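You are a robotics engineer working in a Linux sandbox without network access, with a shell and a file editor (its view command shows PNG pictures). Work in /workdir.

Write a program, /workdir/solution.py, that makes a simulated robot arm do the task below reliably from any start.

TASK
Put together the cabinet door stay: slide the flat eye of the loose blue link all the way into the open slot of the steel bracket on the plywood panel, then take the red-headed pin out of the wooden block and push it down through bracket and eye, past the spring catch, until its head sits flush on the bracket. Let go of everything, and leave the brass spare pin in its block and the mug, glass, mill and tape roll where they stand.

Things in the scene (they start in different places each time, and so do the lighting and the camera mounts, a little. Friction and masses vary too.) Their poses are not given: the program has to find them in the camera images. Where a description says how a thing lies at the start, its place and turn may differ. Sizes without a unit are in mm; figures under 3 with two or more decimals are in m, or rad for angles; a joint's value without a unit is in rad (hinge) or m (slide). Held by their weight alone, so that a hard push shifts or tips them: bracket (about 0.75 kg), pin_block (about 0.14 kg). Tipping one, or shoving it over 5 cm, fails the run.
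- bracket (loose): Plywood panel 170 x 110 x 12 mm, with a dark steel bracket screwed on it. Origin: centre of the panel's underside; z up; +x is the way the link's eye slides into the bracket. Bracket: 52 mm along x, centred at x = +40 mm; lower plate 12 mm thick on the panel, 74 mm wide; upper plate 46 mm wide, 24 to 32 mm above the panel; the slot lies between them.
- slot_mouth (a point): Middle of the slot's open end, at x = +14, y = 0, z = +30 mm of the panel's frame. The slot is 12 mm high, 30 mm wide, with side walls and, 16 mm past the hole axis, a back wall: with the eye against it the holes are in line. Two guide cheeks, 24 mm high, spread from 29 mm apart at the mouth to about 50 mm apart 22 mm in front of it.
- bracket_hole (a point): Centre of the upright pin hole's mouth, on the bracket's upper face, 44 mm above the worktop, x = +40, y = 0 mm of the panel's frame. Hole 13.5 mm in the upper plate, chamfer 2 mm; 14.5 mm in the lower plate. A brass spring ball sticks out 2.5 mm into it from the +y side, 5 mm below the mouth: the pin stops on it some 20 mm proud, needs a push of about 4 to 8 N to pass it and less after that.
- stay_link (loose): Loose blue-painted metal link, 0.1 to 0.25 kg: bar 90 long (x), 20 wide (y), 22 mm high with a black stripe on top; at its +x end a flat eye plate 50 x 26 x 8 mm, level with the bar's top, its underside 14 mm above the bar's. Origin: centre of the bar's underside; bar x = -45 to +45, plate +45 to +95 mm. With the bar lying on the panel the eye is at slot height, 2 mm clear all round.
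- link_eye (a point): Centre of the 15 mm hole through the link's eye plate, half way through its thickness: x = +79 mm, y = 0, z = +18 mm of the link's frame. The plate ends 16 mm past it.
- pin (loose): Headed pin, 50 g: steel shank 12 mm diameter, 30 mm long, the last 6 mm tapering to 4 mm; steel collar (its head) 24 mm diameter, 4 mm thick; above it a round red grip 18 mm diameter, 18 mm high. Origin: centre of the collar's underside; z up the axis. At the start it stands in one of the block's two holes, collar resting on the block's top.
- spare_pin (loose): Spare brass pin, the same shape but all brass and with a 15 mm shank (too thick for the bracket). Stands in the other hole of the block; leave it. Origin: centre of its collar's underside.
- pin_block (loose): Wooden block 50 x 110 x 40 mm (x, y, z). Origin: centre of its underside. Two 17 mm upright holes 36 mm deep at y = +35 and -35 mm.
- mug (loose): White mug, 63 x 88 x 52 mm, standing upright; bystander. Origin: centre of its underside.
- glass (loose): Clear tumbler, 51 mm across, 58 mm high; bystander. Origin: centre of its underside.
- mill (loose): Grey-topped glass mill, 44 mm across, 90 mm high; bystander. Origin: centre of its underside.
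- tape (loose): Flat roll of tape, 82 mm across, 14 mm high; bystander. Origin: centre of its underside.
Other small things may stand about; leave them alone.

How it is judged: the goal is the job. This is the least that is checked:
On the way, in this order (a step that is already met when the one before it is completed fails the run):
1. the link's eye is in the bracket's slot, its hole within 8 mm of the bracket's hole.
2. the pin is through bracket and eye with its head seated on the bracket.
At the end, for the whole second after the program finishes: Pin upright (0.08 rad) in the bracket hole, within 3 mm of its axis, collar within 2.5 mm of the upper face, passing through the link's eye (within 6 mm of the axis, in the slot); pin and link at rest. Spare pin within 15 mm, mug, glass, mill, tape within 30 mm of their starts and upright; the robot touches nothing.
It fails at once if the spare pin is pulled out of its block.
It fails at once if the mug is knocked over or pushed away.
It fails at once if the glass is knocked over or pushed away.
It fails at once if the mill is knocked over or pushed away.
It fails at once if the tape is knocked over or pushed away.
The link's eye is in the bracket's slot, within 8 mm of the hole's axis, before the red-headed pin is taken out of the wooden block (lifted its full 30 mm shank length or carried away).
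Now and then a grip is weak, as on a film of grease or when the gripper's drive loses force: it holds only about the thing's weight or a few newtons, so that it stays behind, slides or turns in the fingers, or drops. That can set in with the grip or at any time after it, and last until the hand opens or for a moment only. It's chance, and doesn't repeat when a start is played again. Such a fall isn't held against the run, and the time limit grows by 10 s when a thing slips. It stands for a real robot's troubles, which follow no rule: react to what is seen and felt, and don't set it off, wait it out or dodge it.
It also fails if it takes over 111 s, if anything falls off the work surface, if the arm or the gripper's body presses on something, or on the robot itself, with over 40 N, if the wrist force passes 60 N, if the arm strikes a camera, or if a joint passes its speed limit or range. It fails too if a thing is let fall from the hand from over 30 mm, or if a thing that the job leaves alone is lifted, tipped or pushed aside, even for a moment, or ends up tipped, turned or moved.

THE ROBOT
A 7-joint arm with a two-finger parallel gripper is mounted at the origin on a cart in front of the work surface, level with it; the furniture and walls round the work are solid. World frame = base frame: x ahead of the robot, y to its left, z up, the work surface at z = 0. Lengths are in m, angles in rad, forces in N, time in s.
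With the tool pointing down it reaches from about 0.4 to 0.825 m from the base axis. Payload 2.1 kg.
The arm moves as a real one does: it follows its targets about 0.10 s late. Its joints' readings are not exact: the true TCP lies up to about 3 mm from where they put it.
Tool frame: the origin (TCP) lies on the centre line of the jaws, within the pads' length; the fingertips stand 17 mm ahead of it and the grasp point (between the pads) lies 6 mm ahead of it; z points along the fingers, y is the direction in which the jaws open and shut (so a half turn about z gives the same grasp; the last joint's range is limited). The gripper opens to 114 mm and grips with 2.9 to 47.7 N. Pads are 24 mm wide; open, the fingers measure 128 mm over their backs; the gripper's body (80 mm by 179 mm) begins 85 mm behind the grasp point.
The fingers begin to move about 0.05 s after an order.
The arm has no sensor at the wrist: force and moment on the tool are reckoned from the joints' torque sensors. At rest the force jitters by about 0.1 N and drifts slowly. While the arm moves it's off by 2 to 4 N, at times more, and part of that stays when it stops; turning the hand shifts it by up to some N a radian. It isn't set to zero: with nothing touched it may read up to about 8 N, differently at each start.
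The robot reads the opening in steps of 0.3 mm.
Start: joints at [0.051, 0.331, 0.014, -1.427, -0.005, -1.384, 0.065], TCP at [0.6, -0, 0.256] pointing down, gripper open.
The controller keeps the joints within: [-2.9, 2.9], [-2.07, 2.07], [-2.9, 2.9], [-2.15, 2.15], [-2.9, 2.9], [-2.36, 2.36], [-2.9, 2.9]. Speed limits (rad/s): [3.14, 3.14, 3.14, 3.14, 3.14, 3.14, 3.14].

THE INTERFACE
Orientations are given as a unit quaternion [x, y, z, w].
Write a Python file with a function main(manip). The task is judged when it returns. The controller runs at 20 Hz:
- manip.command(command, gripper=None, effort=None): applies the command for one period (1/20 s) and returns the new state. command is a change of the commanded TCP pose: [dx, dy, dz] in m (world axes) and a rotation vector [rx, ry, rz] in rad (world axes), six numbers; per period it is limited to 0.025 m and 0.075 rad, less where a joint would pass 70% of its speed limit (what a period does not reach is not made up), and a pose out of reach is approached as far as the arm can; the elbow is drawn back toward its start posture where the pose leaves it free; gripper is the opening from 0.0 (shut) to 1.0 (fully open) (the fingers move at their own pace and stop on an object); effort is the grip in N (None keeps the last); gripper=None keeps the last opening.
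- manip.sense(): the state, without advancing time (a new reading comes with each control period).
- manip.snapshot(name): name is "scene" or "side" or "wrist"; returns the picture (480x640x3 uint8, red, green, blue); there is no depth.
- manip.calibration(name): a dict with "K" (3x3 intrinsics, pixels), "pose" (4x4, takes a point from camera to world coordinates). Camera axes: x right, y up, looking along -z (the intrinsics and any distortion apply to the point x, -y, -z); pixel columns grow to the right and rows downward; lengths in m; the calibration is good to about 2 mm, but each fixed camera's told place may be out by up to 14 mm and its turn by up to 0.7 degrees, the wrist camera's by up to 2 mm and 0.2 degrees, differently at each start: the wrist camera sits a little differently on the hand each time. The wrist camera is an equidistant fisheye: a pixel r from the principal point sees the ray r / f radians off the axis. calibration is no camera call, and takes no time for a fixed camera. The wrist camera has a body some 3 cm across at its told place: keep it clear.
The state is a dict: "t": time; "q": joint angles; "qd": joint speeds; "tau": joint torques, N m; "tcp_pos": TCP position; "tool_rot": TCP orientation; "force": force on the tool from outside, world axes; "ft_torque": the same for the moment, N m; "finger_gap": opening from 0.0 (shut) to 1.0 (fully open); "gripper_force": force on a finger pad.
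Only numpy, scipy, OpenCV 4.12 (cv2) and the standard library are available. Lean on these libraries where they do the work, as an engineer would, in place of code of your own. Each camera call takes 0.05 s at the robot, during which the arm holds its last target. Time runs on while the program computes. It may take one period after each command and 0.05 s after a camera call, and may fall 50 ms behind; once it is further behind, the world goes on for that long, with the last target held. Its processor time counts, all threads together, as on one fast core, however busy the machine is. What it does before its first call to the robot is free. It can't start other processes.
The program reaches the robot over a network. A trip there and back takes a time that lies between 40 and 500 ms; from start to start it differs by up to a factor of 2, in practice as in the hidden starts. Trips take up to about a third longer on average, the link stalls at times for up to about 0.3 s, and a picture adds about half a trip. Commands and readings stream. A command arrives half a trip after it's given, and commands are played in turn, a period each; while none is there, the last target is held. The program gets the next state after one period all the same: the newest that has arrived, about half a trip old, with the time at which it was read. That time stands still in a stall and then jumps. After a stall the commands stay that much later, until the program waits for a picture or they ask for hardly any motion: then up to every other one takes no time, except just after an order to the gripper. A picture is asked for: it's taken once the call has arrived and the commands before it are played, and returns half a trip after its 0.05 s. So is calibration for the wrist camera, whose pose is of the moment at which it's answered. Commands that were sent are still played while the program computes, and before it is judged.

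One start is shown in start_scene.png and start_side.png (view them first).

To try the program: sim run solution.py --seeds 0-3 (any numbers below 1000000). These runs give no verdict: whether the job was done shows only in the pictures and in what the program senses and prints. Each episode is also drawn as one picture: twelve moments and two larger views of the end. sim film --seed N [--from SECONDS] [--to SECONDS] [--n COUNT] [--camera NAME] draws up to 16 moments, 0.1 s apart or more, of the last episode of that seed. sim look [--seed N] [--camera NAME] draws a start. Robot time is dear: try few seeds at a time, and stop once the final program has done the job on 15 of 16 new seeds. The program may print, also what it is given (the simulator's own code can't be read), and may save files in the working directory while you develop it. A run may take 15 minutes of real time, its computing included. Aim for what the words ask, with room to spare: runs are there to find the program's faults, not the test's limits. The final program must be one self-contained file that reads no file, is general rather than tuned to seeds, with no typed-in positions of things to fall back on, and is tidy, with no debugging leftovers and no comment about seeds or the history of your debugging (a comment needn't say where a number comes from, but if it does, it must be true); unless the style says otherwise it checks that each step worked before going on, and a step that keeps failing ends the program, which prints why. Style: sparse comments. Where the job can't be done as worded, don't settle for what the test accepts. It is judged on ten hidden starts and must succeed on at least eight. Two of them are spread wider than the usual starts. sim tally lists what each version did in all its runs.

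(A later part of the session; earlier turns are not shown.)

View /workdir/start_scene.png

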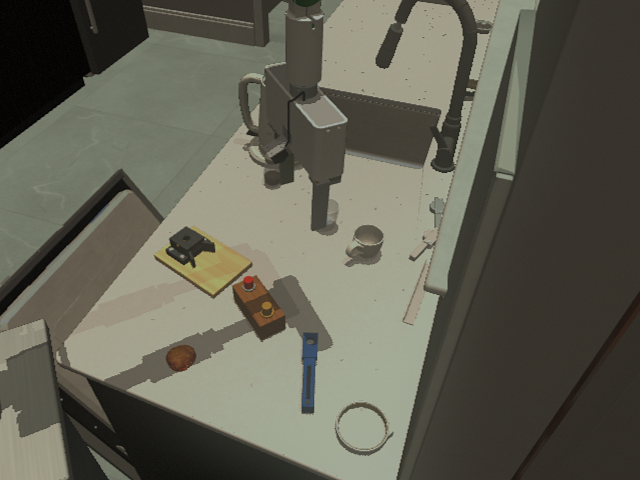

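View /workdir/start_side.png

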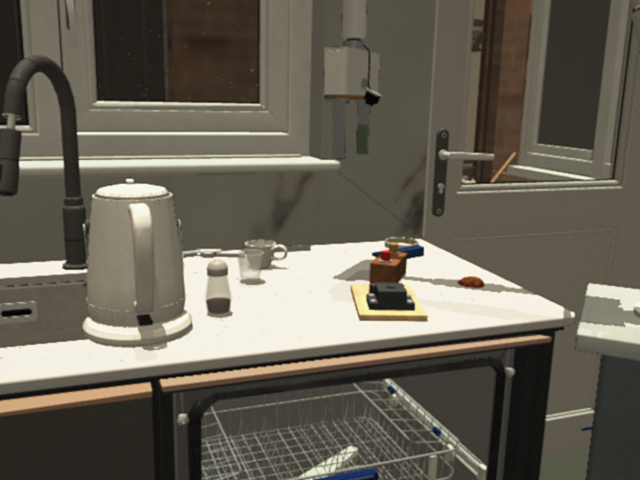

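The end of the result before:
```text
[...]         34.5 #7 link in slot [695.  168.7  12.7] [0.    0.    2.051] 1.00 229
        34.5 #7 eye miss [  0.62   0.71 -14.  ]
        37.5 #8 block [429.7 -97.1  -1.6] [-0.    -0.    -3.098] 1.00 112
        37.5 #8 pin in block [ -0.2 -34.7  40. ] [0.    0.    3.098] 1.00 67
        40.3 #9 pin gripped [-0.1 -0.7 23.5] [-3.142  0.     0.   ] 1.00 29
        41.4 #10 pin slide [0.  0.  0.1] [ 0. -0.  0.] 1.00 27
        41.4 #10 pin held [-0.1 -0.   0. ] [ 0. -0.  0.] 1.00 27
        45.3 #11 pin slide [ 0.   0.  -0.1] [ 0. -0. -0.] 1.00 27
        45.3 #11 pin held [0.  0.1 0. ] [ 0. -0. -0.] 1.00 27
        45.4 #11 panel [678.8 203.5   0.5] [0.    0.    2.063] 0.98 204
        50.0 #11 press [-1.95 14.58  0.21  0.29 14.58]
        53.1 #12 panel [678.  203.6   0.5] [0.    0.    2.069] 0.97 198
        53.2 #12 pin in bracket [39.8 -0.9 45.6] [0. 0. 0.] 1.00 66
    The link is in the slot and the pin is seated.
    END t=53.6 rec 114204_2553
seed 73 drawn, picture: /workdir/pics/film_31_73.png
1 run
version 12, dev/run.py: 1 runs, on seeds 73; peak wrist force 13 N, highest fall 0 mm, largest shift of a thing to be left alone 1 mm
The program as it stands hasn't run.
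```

```bash
cd /workdir; cat > dev/diff.py <<'E'
import sys,subprocess,cv2,numpy as np
rows=[]
for s in sys.argv[1:]:
    r=[]
    for c,(x,y) in (('scene',(100,90)),('side',(130,130))):
        f=subprocess.run(['sim','film','--seed',s,'--n','2','--camera',c],capture_output=True,text=True,cwd='/workdir').stdout.split()[-1]
        im=cv2.imread(f).astype(int); d=np.clip(128+3*(im[:,600:]-im[:,:600]),0,255).astype(np.uint8)
        r.append(d[y:y+310,x:x+380])
        if c=='side': r.append(cv2.resize(im[200:355,600+250:600+530].astype(np.uint8),None,fx=2,fy=2,interpolation=cv2.INTER_CUBIC))
    o=np.hstack(r).copy(); cv2.putText(o,s,(5,20),0,0.7,(0,255,255),2); rows.append(o)
cv2.imwrite('/workdir/dev/a.png',np.vstack(rows))
E
python3 dev/diff.py 73; sed -n '/^class Job/,$p' solution.py | sed -n 1,330p
```

View /workdir/dev/a.png

```text
class Job:
    def __init__(self, manip):
        self.arm = Arm(manip)
        self.panel = self.link = self.pin = self.block = None
        self.panel_start = self.panel_shift = self.pin_hole = None
        self.lane_is_clear = self.pin_pressed = False

    def run(self):
        self.survey()
        self.repeat(self.advance_link, "putting the link in the slot")
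        self.repeat(self.advance_pin, "putting the pin in")
        self.arm.move(backed_off(self.arm.target, 0.03))

    def repeat(self, advance, what):
        setbacks = []
        for _ in range(12):
            try:
                if advance():
                    return
            except Setback as setback:
                setbacks.append(str(setback))
                print(f"{self.arm.state['t']:.1f} s, {what}: {setback}")
                self.let_go()
            if len(setbacks) == 6:
                break
        raise Setback(f"{what} keeps failing: {setbacks[-1] if setbacks else 'it never gets all the way in'}")

    def let_go(self):
        """Set down whatever is still in the fingers where the hand is, and open."""
        arm = self.arm
        if arm.held_width is not None:
            arm.held_width = None
            if arm.move(shift(z=min(0.02 - arm.target[2, 3], 0)) @ arm.target, 0.015, touch=5):
                arm.yield_to_contact()
        arm.open(OPENING)

    def approach(self, hand):
        self.arm.move(backed_off(hand, 0.03))
        self.arm.move(hand, 0.06)
        self.arm.settle()

    def release(self):
        self.arm.open(OPENING)
        self.arm.wait(0.15)
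        self.arm.move(backed_off(self.arm.target, 0.02), 0.05)

    # ------------------------------------------------------------ finding things

    def survey(self):
        """First rough poses, and whether the lane behind the panel, where the link's tail comes down, is clear."""
        arm = self.arm
        view, afar = arm.snapshot(), arm.look_from_afar()
        arm.step(gripper=OPENING / STROKE)
        near = fit(view, PANEL, search_panel(view)[0], FREE_FLAT)
        self.panel, score = search_panel(afar)
        if near.support > GOOD_FIT and (score < 0.5 or distance_between(near.pose, self.panel) < 0.08):
            self.panel = near.pose
        elif score < 0.35:
            raise Setback("the panel is not in sight")
        links = [search_link(v, patch) for v in (view, afar) for patch in blobs(v, BLUE, 0.018, 3e-4)[:1]]
        if links:
            self.link = links[0][0] if links[0][1] > 0.65 else max(links, key=lambda found: found[1])[0]
        pins = blobs(view, RED, 0.055, 6e-5) + blobs(afar, RED, 0.055, 6e-5)
        if pins:
            self.pin = level(pins[0] * (1, 1, 0) + BLOCK_TOP * UP, 0)
        lane_end = apply(self.panel, LANE_END)
        nearby = [(centre, MUG_REACH) for centre in round_things(view)] + [(pin, BLOCK_REACH) for pin in pins[:1]]
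        self.lane_is_clear = bool(pins) and all(norm((at - lane_end)[:2]) > reach + 0.03 for at, reach in nearby)

    def seek(self, colour, least_area, name):
        """Look over the whole worktop for a lost thing; returns the view and its place."""
        arm = self.arm
        here = upright_grasp((*arm.target[:2, 3], 0.19), yaw_of(arm.target))
        for hand in (here, downward((0.53, 0.05, 0.25), 0.0), downward((0.47, -0.10, 0.25), 0.0)):
            arm.travel(hand)
            for look in (arm.look, arm.look_from_afar):
                view = look()
                patches = blobs(view, colour, 0.02, least_area)
                if patches:
                    return view, patches[0]
        raise Setback(f"the {name} is not in sight")

    def measure_panel(self, view, others):
        found = fit(view, PANEL, self.panel, FREE_UPRIGHT, others)
        if found.support < 0.85:
            rough = search_panel(view, self.panel[:3, 3], others)[0]
            found = max(found, fit(view, PANEL, rough, FREE_UPRIGHT, others), key=lambda f: f.support)
        if found.support < GOOD_FIT or found.count < 40 or abs(found.pose[2, 3]) > 8 * MM:
            raise Setback("the bracket cannot be made out")
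        self.panel = found.pose

    def over_panel(self, point, margin=0.0):
        return (np.abs(apply(inv(self.panel), point)[:2]) < PANEL[0].half[:2] + margin).all()

    def lies_flat(self, link):
        floor = PANEL_TOP * self.over_panel(apply(link, LINK_HOLD))
        return tilt_of(link) < 0.01 and abs(link[2, 3] - floor) < 7 * MM

    def measure_link(self, view):
        """The link's fit from a view near it, whether it lies flat, aslant or in the slot; or None."""
        patches = blobs(view, BLUE, 0.022, 3e-4)
        if not patches:
            return None
        if in_slot(inv(self.panel) @ self.link):
            self.measure_panel(view, [(LINK, self.link)])
            start = self.link.copy()
            start[2, 3] = self.panel[2, 3] + PANEL_TOP
            found = fit(view, LINK, level(start[:3, 3], yaw_of(start)), FREE_FLAT, [(PANEL, self.panel)])
            if found.support > 0.9:
                return found
        others = []
        if self.over_panel(patches[0], 0.08):
            others = [(PANEL, self.panel)]
        floor = PANEL_TOP * self.over_panel(patches[0])
        rough = search_link(view, patches[0], floor, others)[0]
        flat = fit(view, LINK, rough, FREE_UPRIGHT, others)
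        if flat.support > 0.93 and self.lies_flat(flat.pose):
            return flat
        reverse = rough @ level((50 * MM, 0, 0), np.pi)
        flat = max(flat, fit(view, LINK, reverse, FREE_UPRIGHT, others), key=lambda f: f.support)
        starts = [flat.pose, rough, reverse] + [search_link(view, patches[0], floor, others, q)[0] for q in (1, -1, 2)]
        fits = [fit(view, LINK, start, FREE_ALL, others, (12, 8, 5, 3, 3)) for start in starts]
        # Seen from above, a link on its back differs little from an upright one.
        loose = max(fits, key=lambda f: f.support - 0.1 * (quarters_of(f.pose) == 2))
        return flat if self.lies_flat(flat.pose) and flat.support > loose.support - 0.08 else loose

    def find_link(self):
        """Leaves the hand above the link and self.link freshly measured."""
        arm = self.arm
        for _ in range(4):
            if self.link is None:
                self.link = search_link(*self.seek(BLUE, 3e-4, "link"))[0]
            hover = backed_off(link_grasp(self.link)[0], 0.08)
            arm.travel(hover)
            found = self.measure_link(arm.look())
            if found is None or not -0.01 < apply(found.pose, LINK_HOLD)[2] < 0.08:
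                self.link = None
            elif found.support < 0.65:
                self.link = level(apply(found.pose, LINK_HOLD) * (1, 1, 0), yaw_of(found.pose)) @ shift(-LINK_HOLD[0])
            else:
                self.link = found.pose
                if distance_between(backed_off(link_grasp(self.link)[0], 0.08), hover) < 0.06:
                    return
        raise Setback("the link cannot be made out")

    # ------------------------------------------------------------ panel

    def lane_shortfall(self, view):
        """How far the panel must move for the link's tail to miss what stands behind it."""
        lane = apply(self.panel, np.array([(x, y, 0) for x in range(-131, -104) for y in (-13, 0, 13)]) * MM)
        nearby = [(centre, MUG_REACH) for centre in round_things(view)]
        blocked = np.zeros(len(lane), bool)
        pins = blobs(view, RED, 0.055, 6e-5) + ([] if self.pin is None else [self.pin[:3, 3]])
        for pin in pins[:1]:
            self.measure_block(view, pin)
            if self.block is None:
                nearby.append((pin, BLOCK_REACH))
            else:
                blocked |= (np.abs(apply(inv(self.block), lane))[:, :2] < BLOCK[0].half[:2]).all(1)
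        for centre, reach in nearby:
            blocked |= norm((lane - centre)[:, :2], axis=1) < reach
        taken = apply(inv(self.panel), lane[blocked])[:, 0]
        return min(taken.max() + 6 * MM - LANE_END[0], PANEL_SHIFT_LIMIT) if blocked.any() else 0.0

    def clear_lane(self):
        """Look at the lane and ease the panel forward, away from whatever stands in it."""
        arm = self.arm
        side = self.panel[:3, 1] * np.sign(self.panel[:3, 1] @ self.panel[:3, 3])
        beside_lane = apply(self.panel, (-0.10, 0, 0.19)) - 0.06 * side
        arm.travel(upright_grasp(beside_lane, np.arctan2(side[1], side[0])))
        view = arm.look()
        self.measure_panel(view, [])
        if self.panel_start is None:
            self.panel_start = self.panel
        if self.panel_shift is None:
            self.panel_shift = self.lane_shortfall(view)
        remaining = self.panel_shift - (inv(self.panel_start) @ self.panel)[0, 3]
        self.lane_is_clear = remaining < 3 * MM
        if self.lane_is_clear:
            return
        at_mouth = self.panel @ downward((2 * MM, 0, 48 * MM), 0)
        arm.step(gripper=0.0)
        arm.travel(at_mouth @ shift(-8 * MM, 0, -0.05))
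        self.approach(at_mouth @ shift(-8 * MM))
        arm.push_to(at_mouth @ shift(remaining), 0.012)
        self.panel = self.panel @ shift(apply(inv(at_mouth), arm.hand[:3, 3])[0])
        arm.move(arm.hand @ shift(-6 * MM), 0.04)
        arm.move(backed_off(arm.target, 0.04), 0.1)
        arm.open(OPENING)

    # ------------------------------------------------------------ link

    def advance_link(self):
        """One look at the link and what follows from it; True once it is all the way in."""
        arm = self.arm
        if not self.lane_is_clear:
            self.clear_lane()
            return False
        self.find_link()
        if quarters_of(self.link):
            self.right_link()
            return False
        on_panel = inv(self.panel) @ self.link
        miss = apply(on_panel, EYE) - HOLE
        if in_slot(on_panel) and miss[0] > -1.2 * MM and abs(miss[1]) < 3 * MM:
            return True
        hand, held = link_grasp(self.link)
        # The slide needs a level link and the camera on the eye's side; else the link is laid down first.
        can_slide = self.lies_flat(self.link) and held[0, 0] > 0
        held = self.take_link(hand, held)
        if in_slot(on_panel):
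            arm.move(shift(z=arm.hand[2, 3] + SLIDING_GAP - hand[2, 3]) @ hand)
        else:
            held, slipped = self.carry_link(held, LINK_AT_MOUTH)
            can_slide = can_slide and not slipped
        if can_slide:
            self.slide_link(held)
        self.release()
        return False

    def take_link(self, hand, held):
        arm = self.arm
        arm.travel(backed_off(hand, 0.08))
        self.approach(hand)
        arm.grasp(LINK_WIDTH, GRIP)
        return inv(shift(*arm.hand[:3, 3] - hand[:3, 3]) @ hand) @ hand @ held

    def fly_link(self, held, goal):
        """Travel high enough for the link's ends, which dip while a leaning hand turns."""
        route = [blend(self.arm.target, goal, share) for share in np.linspace(0, 1, 15)]
        hang = max(hand[2, 3] - apply(hand @ held, LINK_CORNERS)[:, 2].min() for hand in route)
        self.arm.travel(goal, height=CARRY_HEIGHT + hang, speed=0.2)

    def carry_link(self, held, place):
        """Lift the link and lay it at a place on the panel."""
        arm = self.arm
        taken_from, lay_at = arm.target, self.link
        arm.move(backed_off(taken_from, CARRY_HEIGHT / -taken_from[2, 2]), 0.15)
        try:
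            if link_in_hand(arm.snapshot(), held)[1] or arm.grip_is_weak():
                raise Setback("the link is not held firmly")
        except Setback:
            if arm.held_width is not None:
                arm.move(backed_off(taken_from, 0.04), 0.06)
            raise
        self.link = None
        hand = place @ inv(held)
        into_view = 0.04 * (hand[0, 0] < -0.5)
        self.fly_link(held, self.panel @ shift(into_view, 0, CARRY_HEIGHT - PANEL_TOP) @ hand)
        view = arm.look()
        held, slipped = link_in_hand(view, held)
        self.measure_panel(view, [(LINK, view.hand @ held)])
        self.link = self.panel @ place
        hand = self.link @ inv(held)
        arm.move(shift(z=0.045) @ hand, 0.15)
        arm.move(shift(z=0.012) @ hand, 0.06)
        height = self.touch_down(hand)
        if height > 9 * MM:
            self.fly_link(held, backed_off(taken_from, 0.04))
            self.link, self.lane_is_clear, self.panel_shift = lay_at, False, PANEL_SHIFT_LIMIT
            raise Setback("the link came down on something")
        return inv(shift(z=height) @ hand) @ self.link, slipped

    def touch_down(self, hand):
        """Lower the link until it is stopped and hold it just clear; returns how far above hand that was."""
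        arm = self.arm
        arm.settle(touching=True)
        if arm.hand[2, 3] - arm.target[2, 3] < 3 * MM:
            arm.move(shift(z=-7 * MM) @ hand, 0.008, touch=4)
            arm.wait(0.3)
        height = arm.hand[2, 3] - hand[2, 3]
        arm.move(shift(z=height + SLIDING_GAP) @ hand, 0.02)
        return height

    def slide_link(self, held):
        """Slide the held link along the panel until its eye meets the back wall."""
        arm = self.arm

        def eye_at(x):
            goal = self.panel @ shift(x) @ LINK_HOME @ inv(held)
            goal[2, 3] = arm.target[2, 3]
            return goal

        def eye_x():
            return apply(inv(self.panel) @ arm.target @ held, EYE)[0] - HOLE[0]

        if eye_x() < -36 * MM:
            arm.move(eye_at(eye_x()), 0.02)
            arm.move(eye_at(-32 * MM), 0.02, touch=10)
            view = arm.look(touching=True)
            self.measure_panel(view, [(LINK, view.hand @ held)])
            found = fit(view, LINK, view.hand @ held, FREE_FLAT, [(PANEL, self.panel)])
            self.link = found.pose
            if found.support < GOOD_FIT or apply(inv(self.panel) @ found.pose, EYE)[0] - HOLE[0] < -39 * MM:
                arm.move(shift(*-8 * MM * self.panel[:3, 0]) @ arm.target, 0.03)
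                raise Setback("the eye did not enter the slot")
            held = inv(view.hand) @ found.pose
        if not arm.move(eye_at(max(eye_x(), -8 * MM)), 0.04, touch=10):
            arm.push_to(eye_at(0.0), 0.015)
        arm.yield_to_contact()
        self.link = self.panel @ LINK_HOME

    def right_link(self):
        """Bring a tumbled link onto the panel or, once it is there, roll it a quarter turn."""
        places = rolling_places(quarters_of(self.link))
        for place, way in places:
            if distance_between(inv(self.panel) @ self.link, place) < 0.045:
                return self.roll_link(way * self.panel[:3, 0])
        hand, held = link_grasp(self.link)
        for place, _ in places:
            if abs(lean_and_twist(self.panel @ place @ inv(held))[1]) < YAW_RANGE:
                self.carry_link(self.take_link(hand, held), place)
                return self.release()
        raise Setback("the tumbled link cannot be turned over")

    def roll_link(self, way):
        """Press on the link's top edge with the fingertips and draw it over in an arc."""
        arm = self.arm
        across = unit(np.cross(UP, self.link[:3, 0]))
        across *= np.sign(across @ way)
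        centre = apply(self.link, LINK_HOLD)
        radius = 21 * MM
        tips = (*(centre + 19 * MM * across)[:2], self.panel[2, 3] + PANEL_TOP + radius + 17 * MM)
        hand = min((downward(tips, np.arctan2(side[1], side[0])) for side in (across, -across)),
                   key=lambda T: abs(lean_and_twist(T)[1]))
        arm.step(gripper=0.02 / STROKE)
        arm.travel(backed_off(hand, 0.04))
        self.approach(backed_off(hand, 6 * MM))
        arm.move(shift(z=-7 * MM) @ hand, 0.006, touch=3)
        arm.wait(0.3)
```

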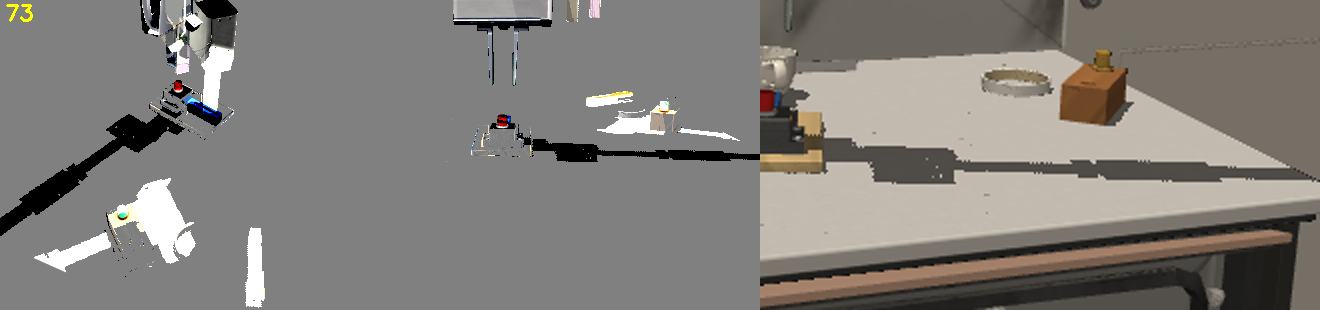

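```bash
cd /workdir; sed -i 's/r.append(cv2.resize(im\[200:355,600+250:600+530\]/r.append(cv2.resize(im[170:325,600+215:600+495]/' dev/diff.py; sim run solution.py --seeds 1000-1003; sim tally | tail -2; python3 dev/diff.py 1000 1001 1002 1003
```

View /workdir/dev/a.png

```text
seed 1000: ran (41.68 s, 0.74 s of it while the program computed)
  peaks (forces smoothed over 0.04 s; joint_speed as a share of its limit): {'wrist_N': 14.37, 'joint_speed': 0.37}
  printed:
    The link is in the slot and the pin is seated.
seed 1001: ran (40.34 s, 0.91 s of it while the program computed)
  peaks (forces smoothed over 0.04 s; joint_speed as a share of its limit): {'wrist_N': 14.92, 'joint_speed': 0.37}
  printed:
    The link is in the slot and the pin is seated.
seed 1002: ran (44.55 s, 0.84 s of it while the program computed)
  peaks (forces smoothed over 0.04 s; joint_speed as a share of its limit): {'wrist_N': 15.56, 'joint_speed': 0.36}
  printed:
    26.3 s, putting the pin in: the grip is weak
    The link is in the slot and the pin is seated.
seed 1003: ran (46.51 s, 0.92 s of it while the program computed)
  peaks (forces smoothed over 0.04 s; joint_speed as a share of its limit): {'wrist_N': 20.21, 'joint_speed': 0.38}
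  printed:
    16.7 s, putting the link in the slot: the eye did not enter the slot
    The link is in the slot and the pin is seated.
seed 1000 drawn, picture: /workdir/pics/film_35_1000.png
seed 1001 drawn, picture: /workdir/pics/film_35_1001.png
seed 1002 drawn, picture: /workdir/pics/film_35_1002.png
seed 1003 drawn, picture: /workdir/pics/film_35_1003.png
4 run
version 12, dev/run.py: 1 runs, on seeds 73; peak wrist force 13 N, highest fall 0 mm, largest shift of a thing to be left alone 1 mm
version 13, solution.py as it stands: 4 runs, on seeds 1000-1003; peak wrist force 20 N, highest fall 0 mm, largest shift of a thing to be left alone 1 mm
```

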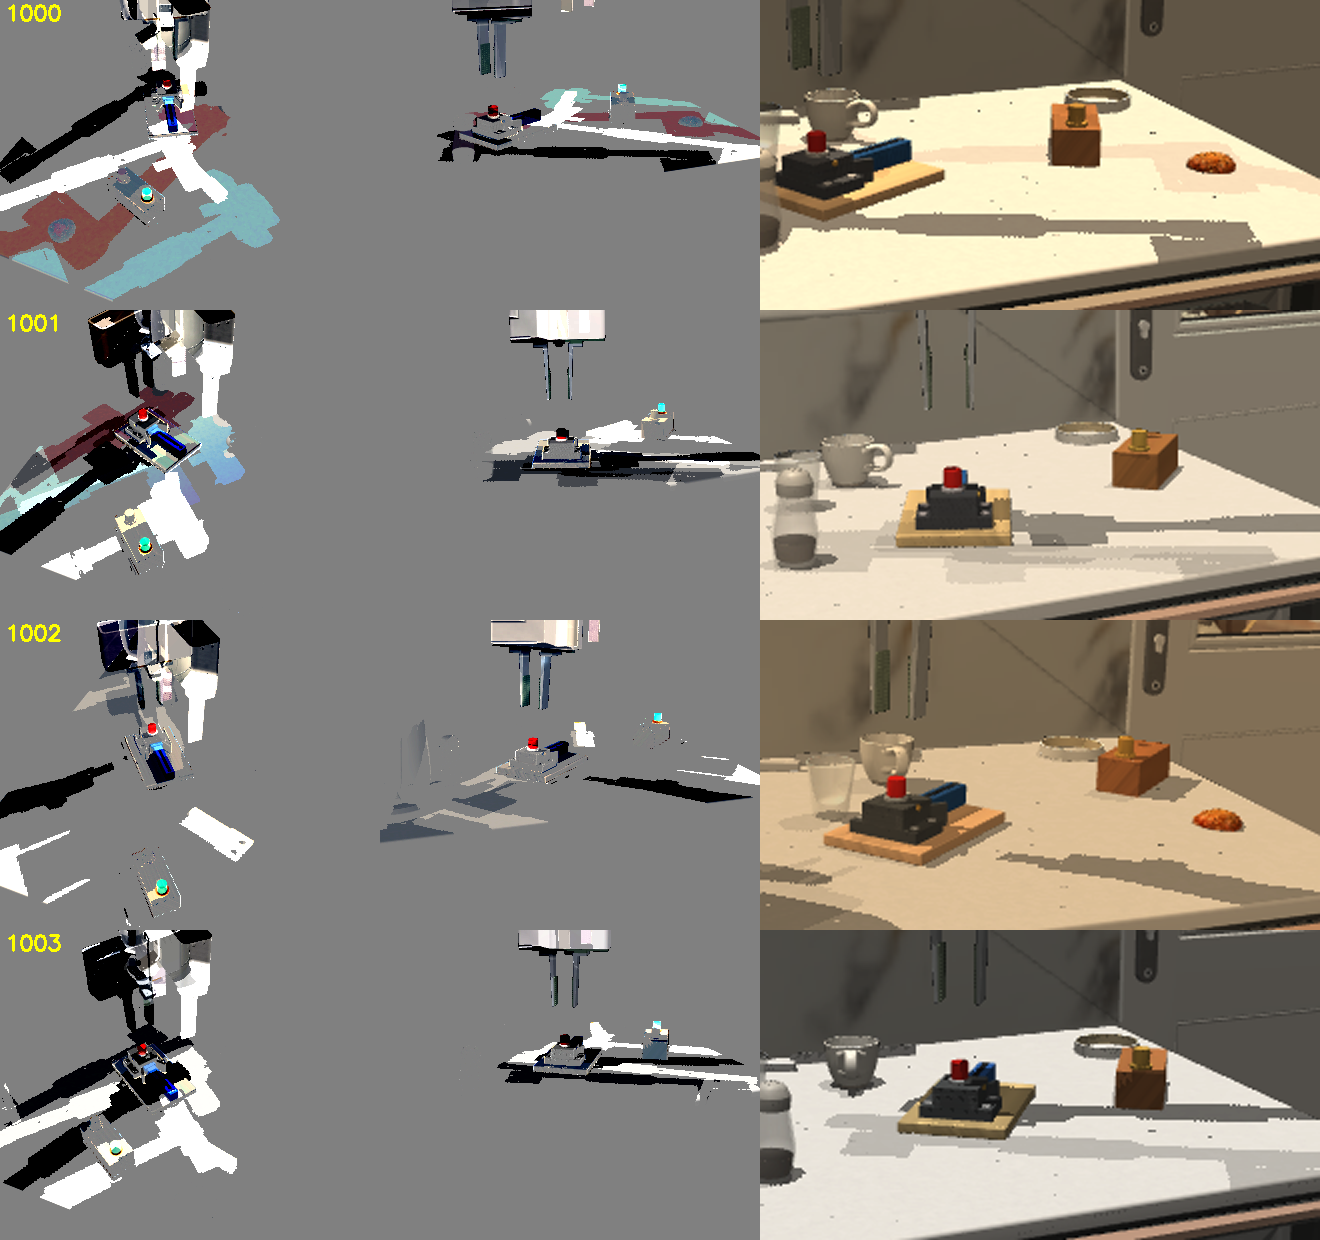

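```bash
cd /workdir; sim film --seed 1003 --from 11 --to 18 --n 8 --camera wrist; sim film --seed 1003 --from 11 --to 18 --n 8 --camera side; ls -t pics | head -2
```

```text
picture: /workdir/pics/part_20_1003.png
picture: /workdir/pics/part_21_1003.png
part_21_1003.png
part_20_1003.png
```

View /workdir/pics/part_20_1003.png

View /workdir/pics/part_21_1003.png

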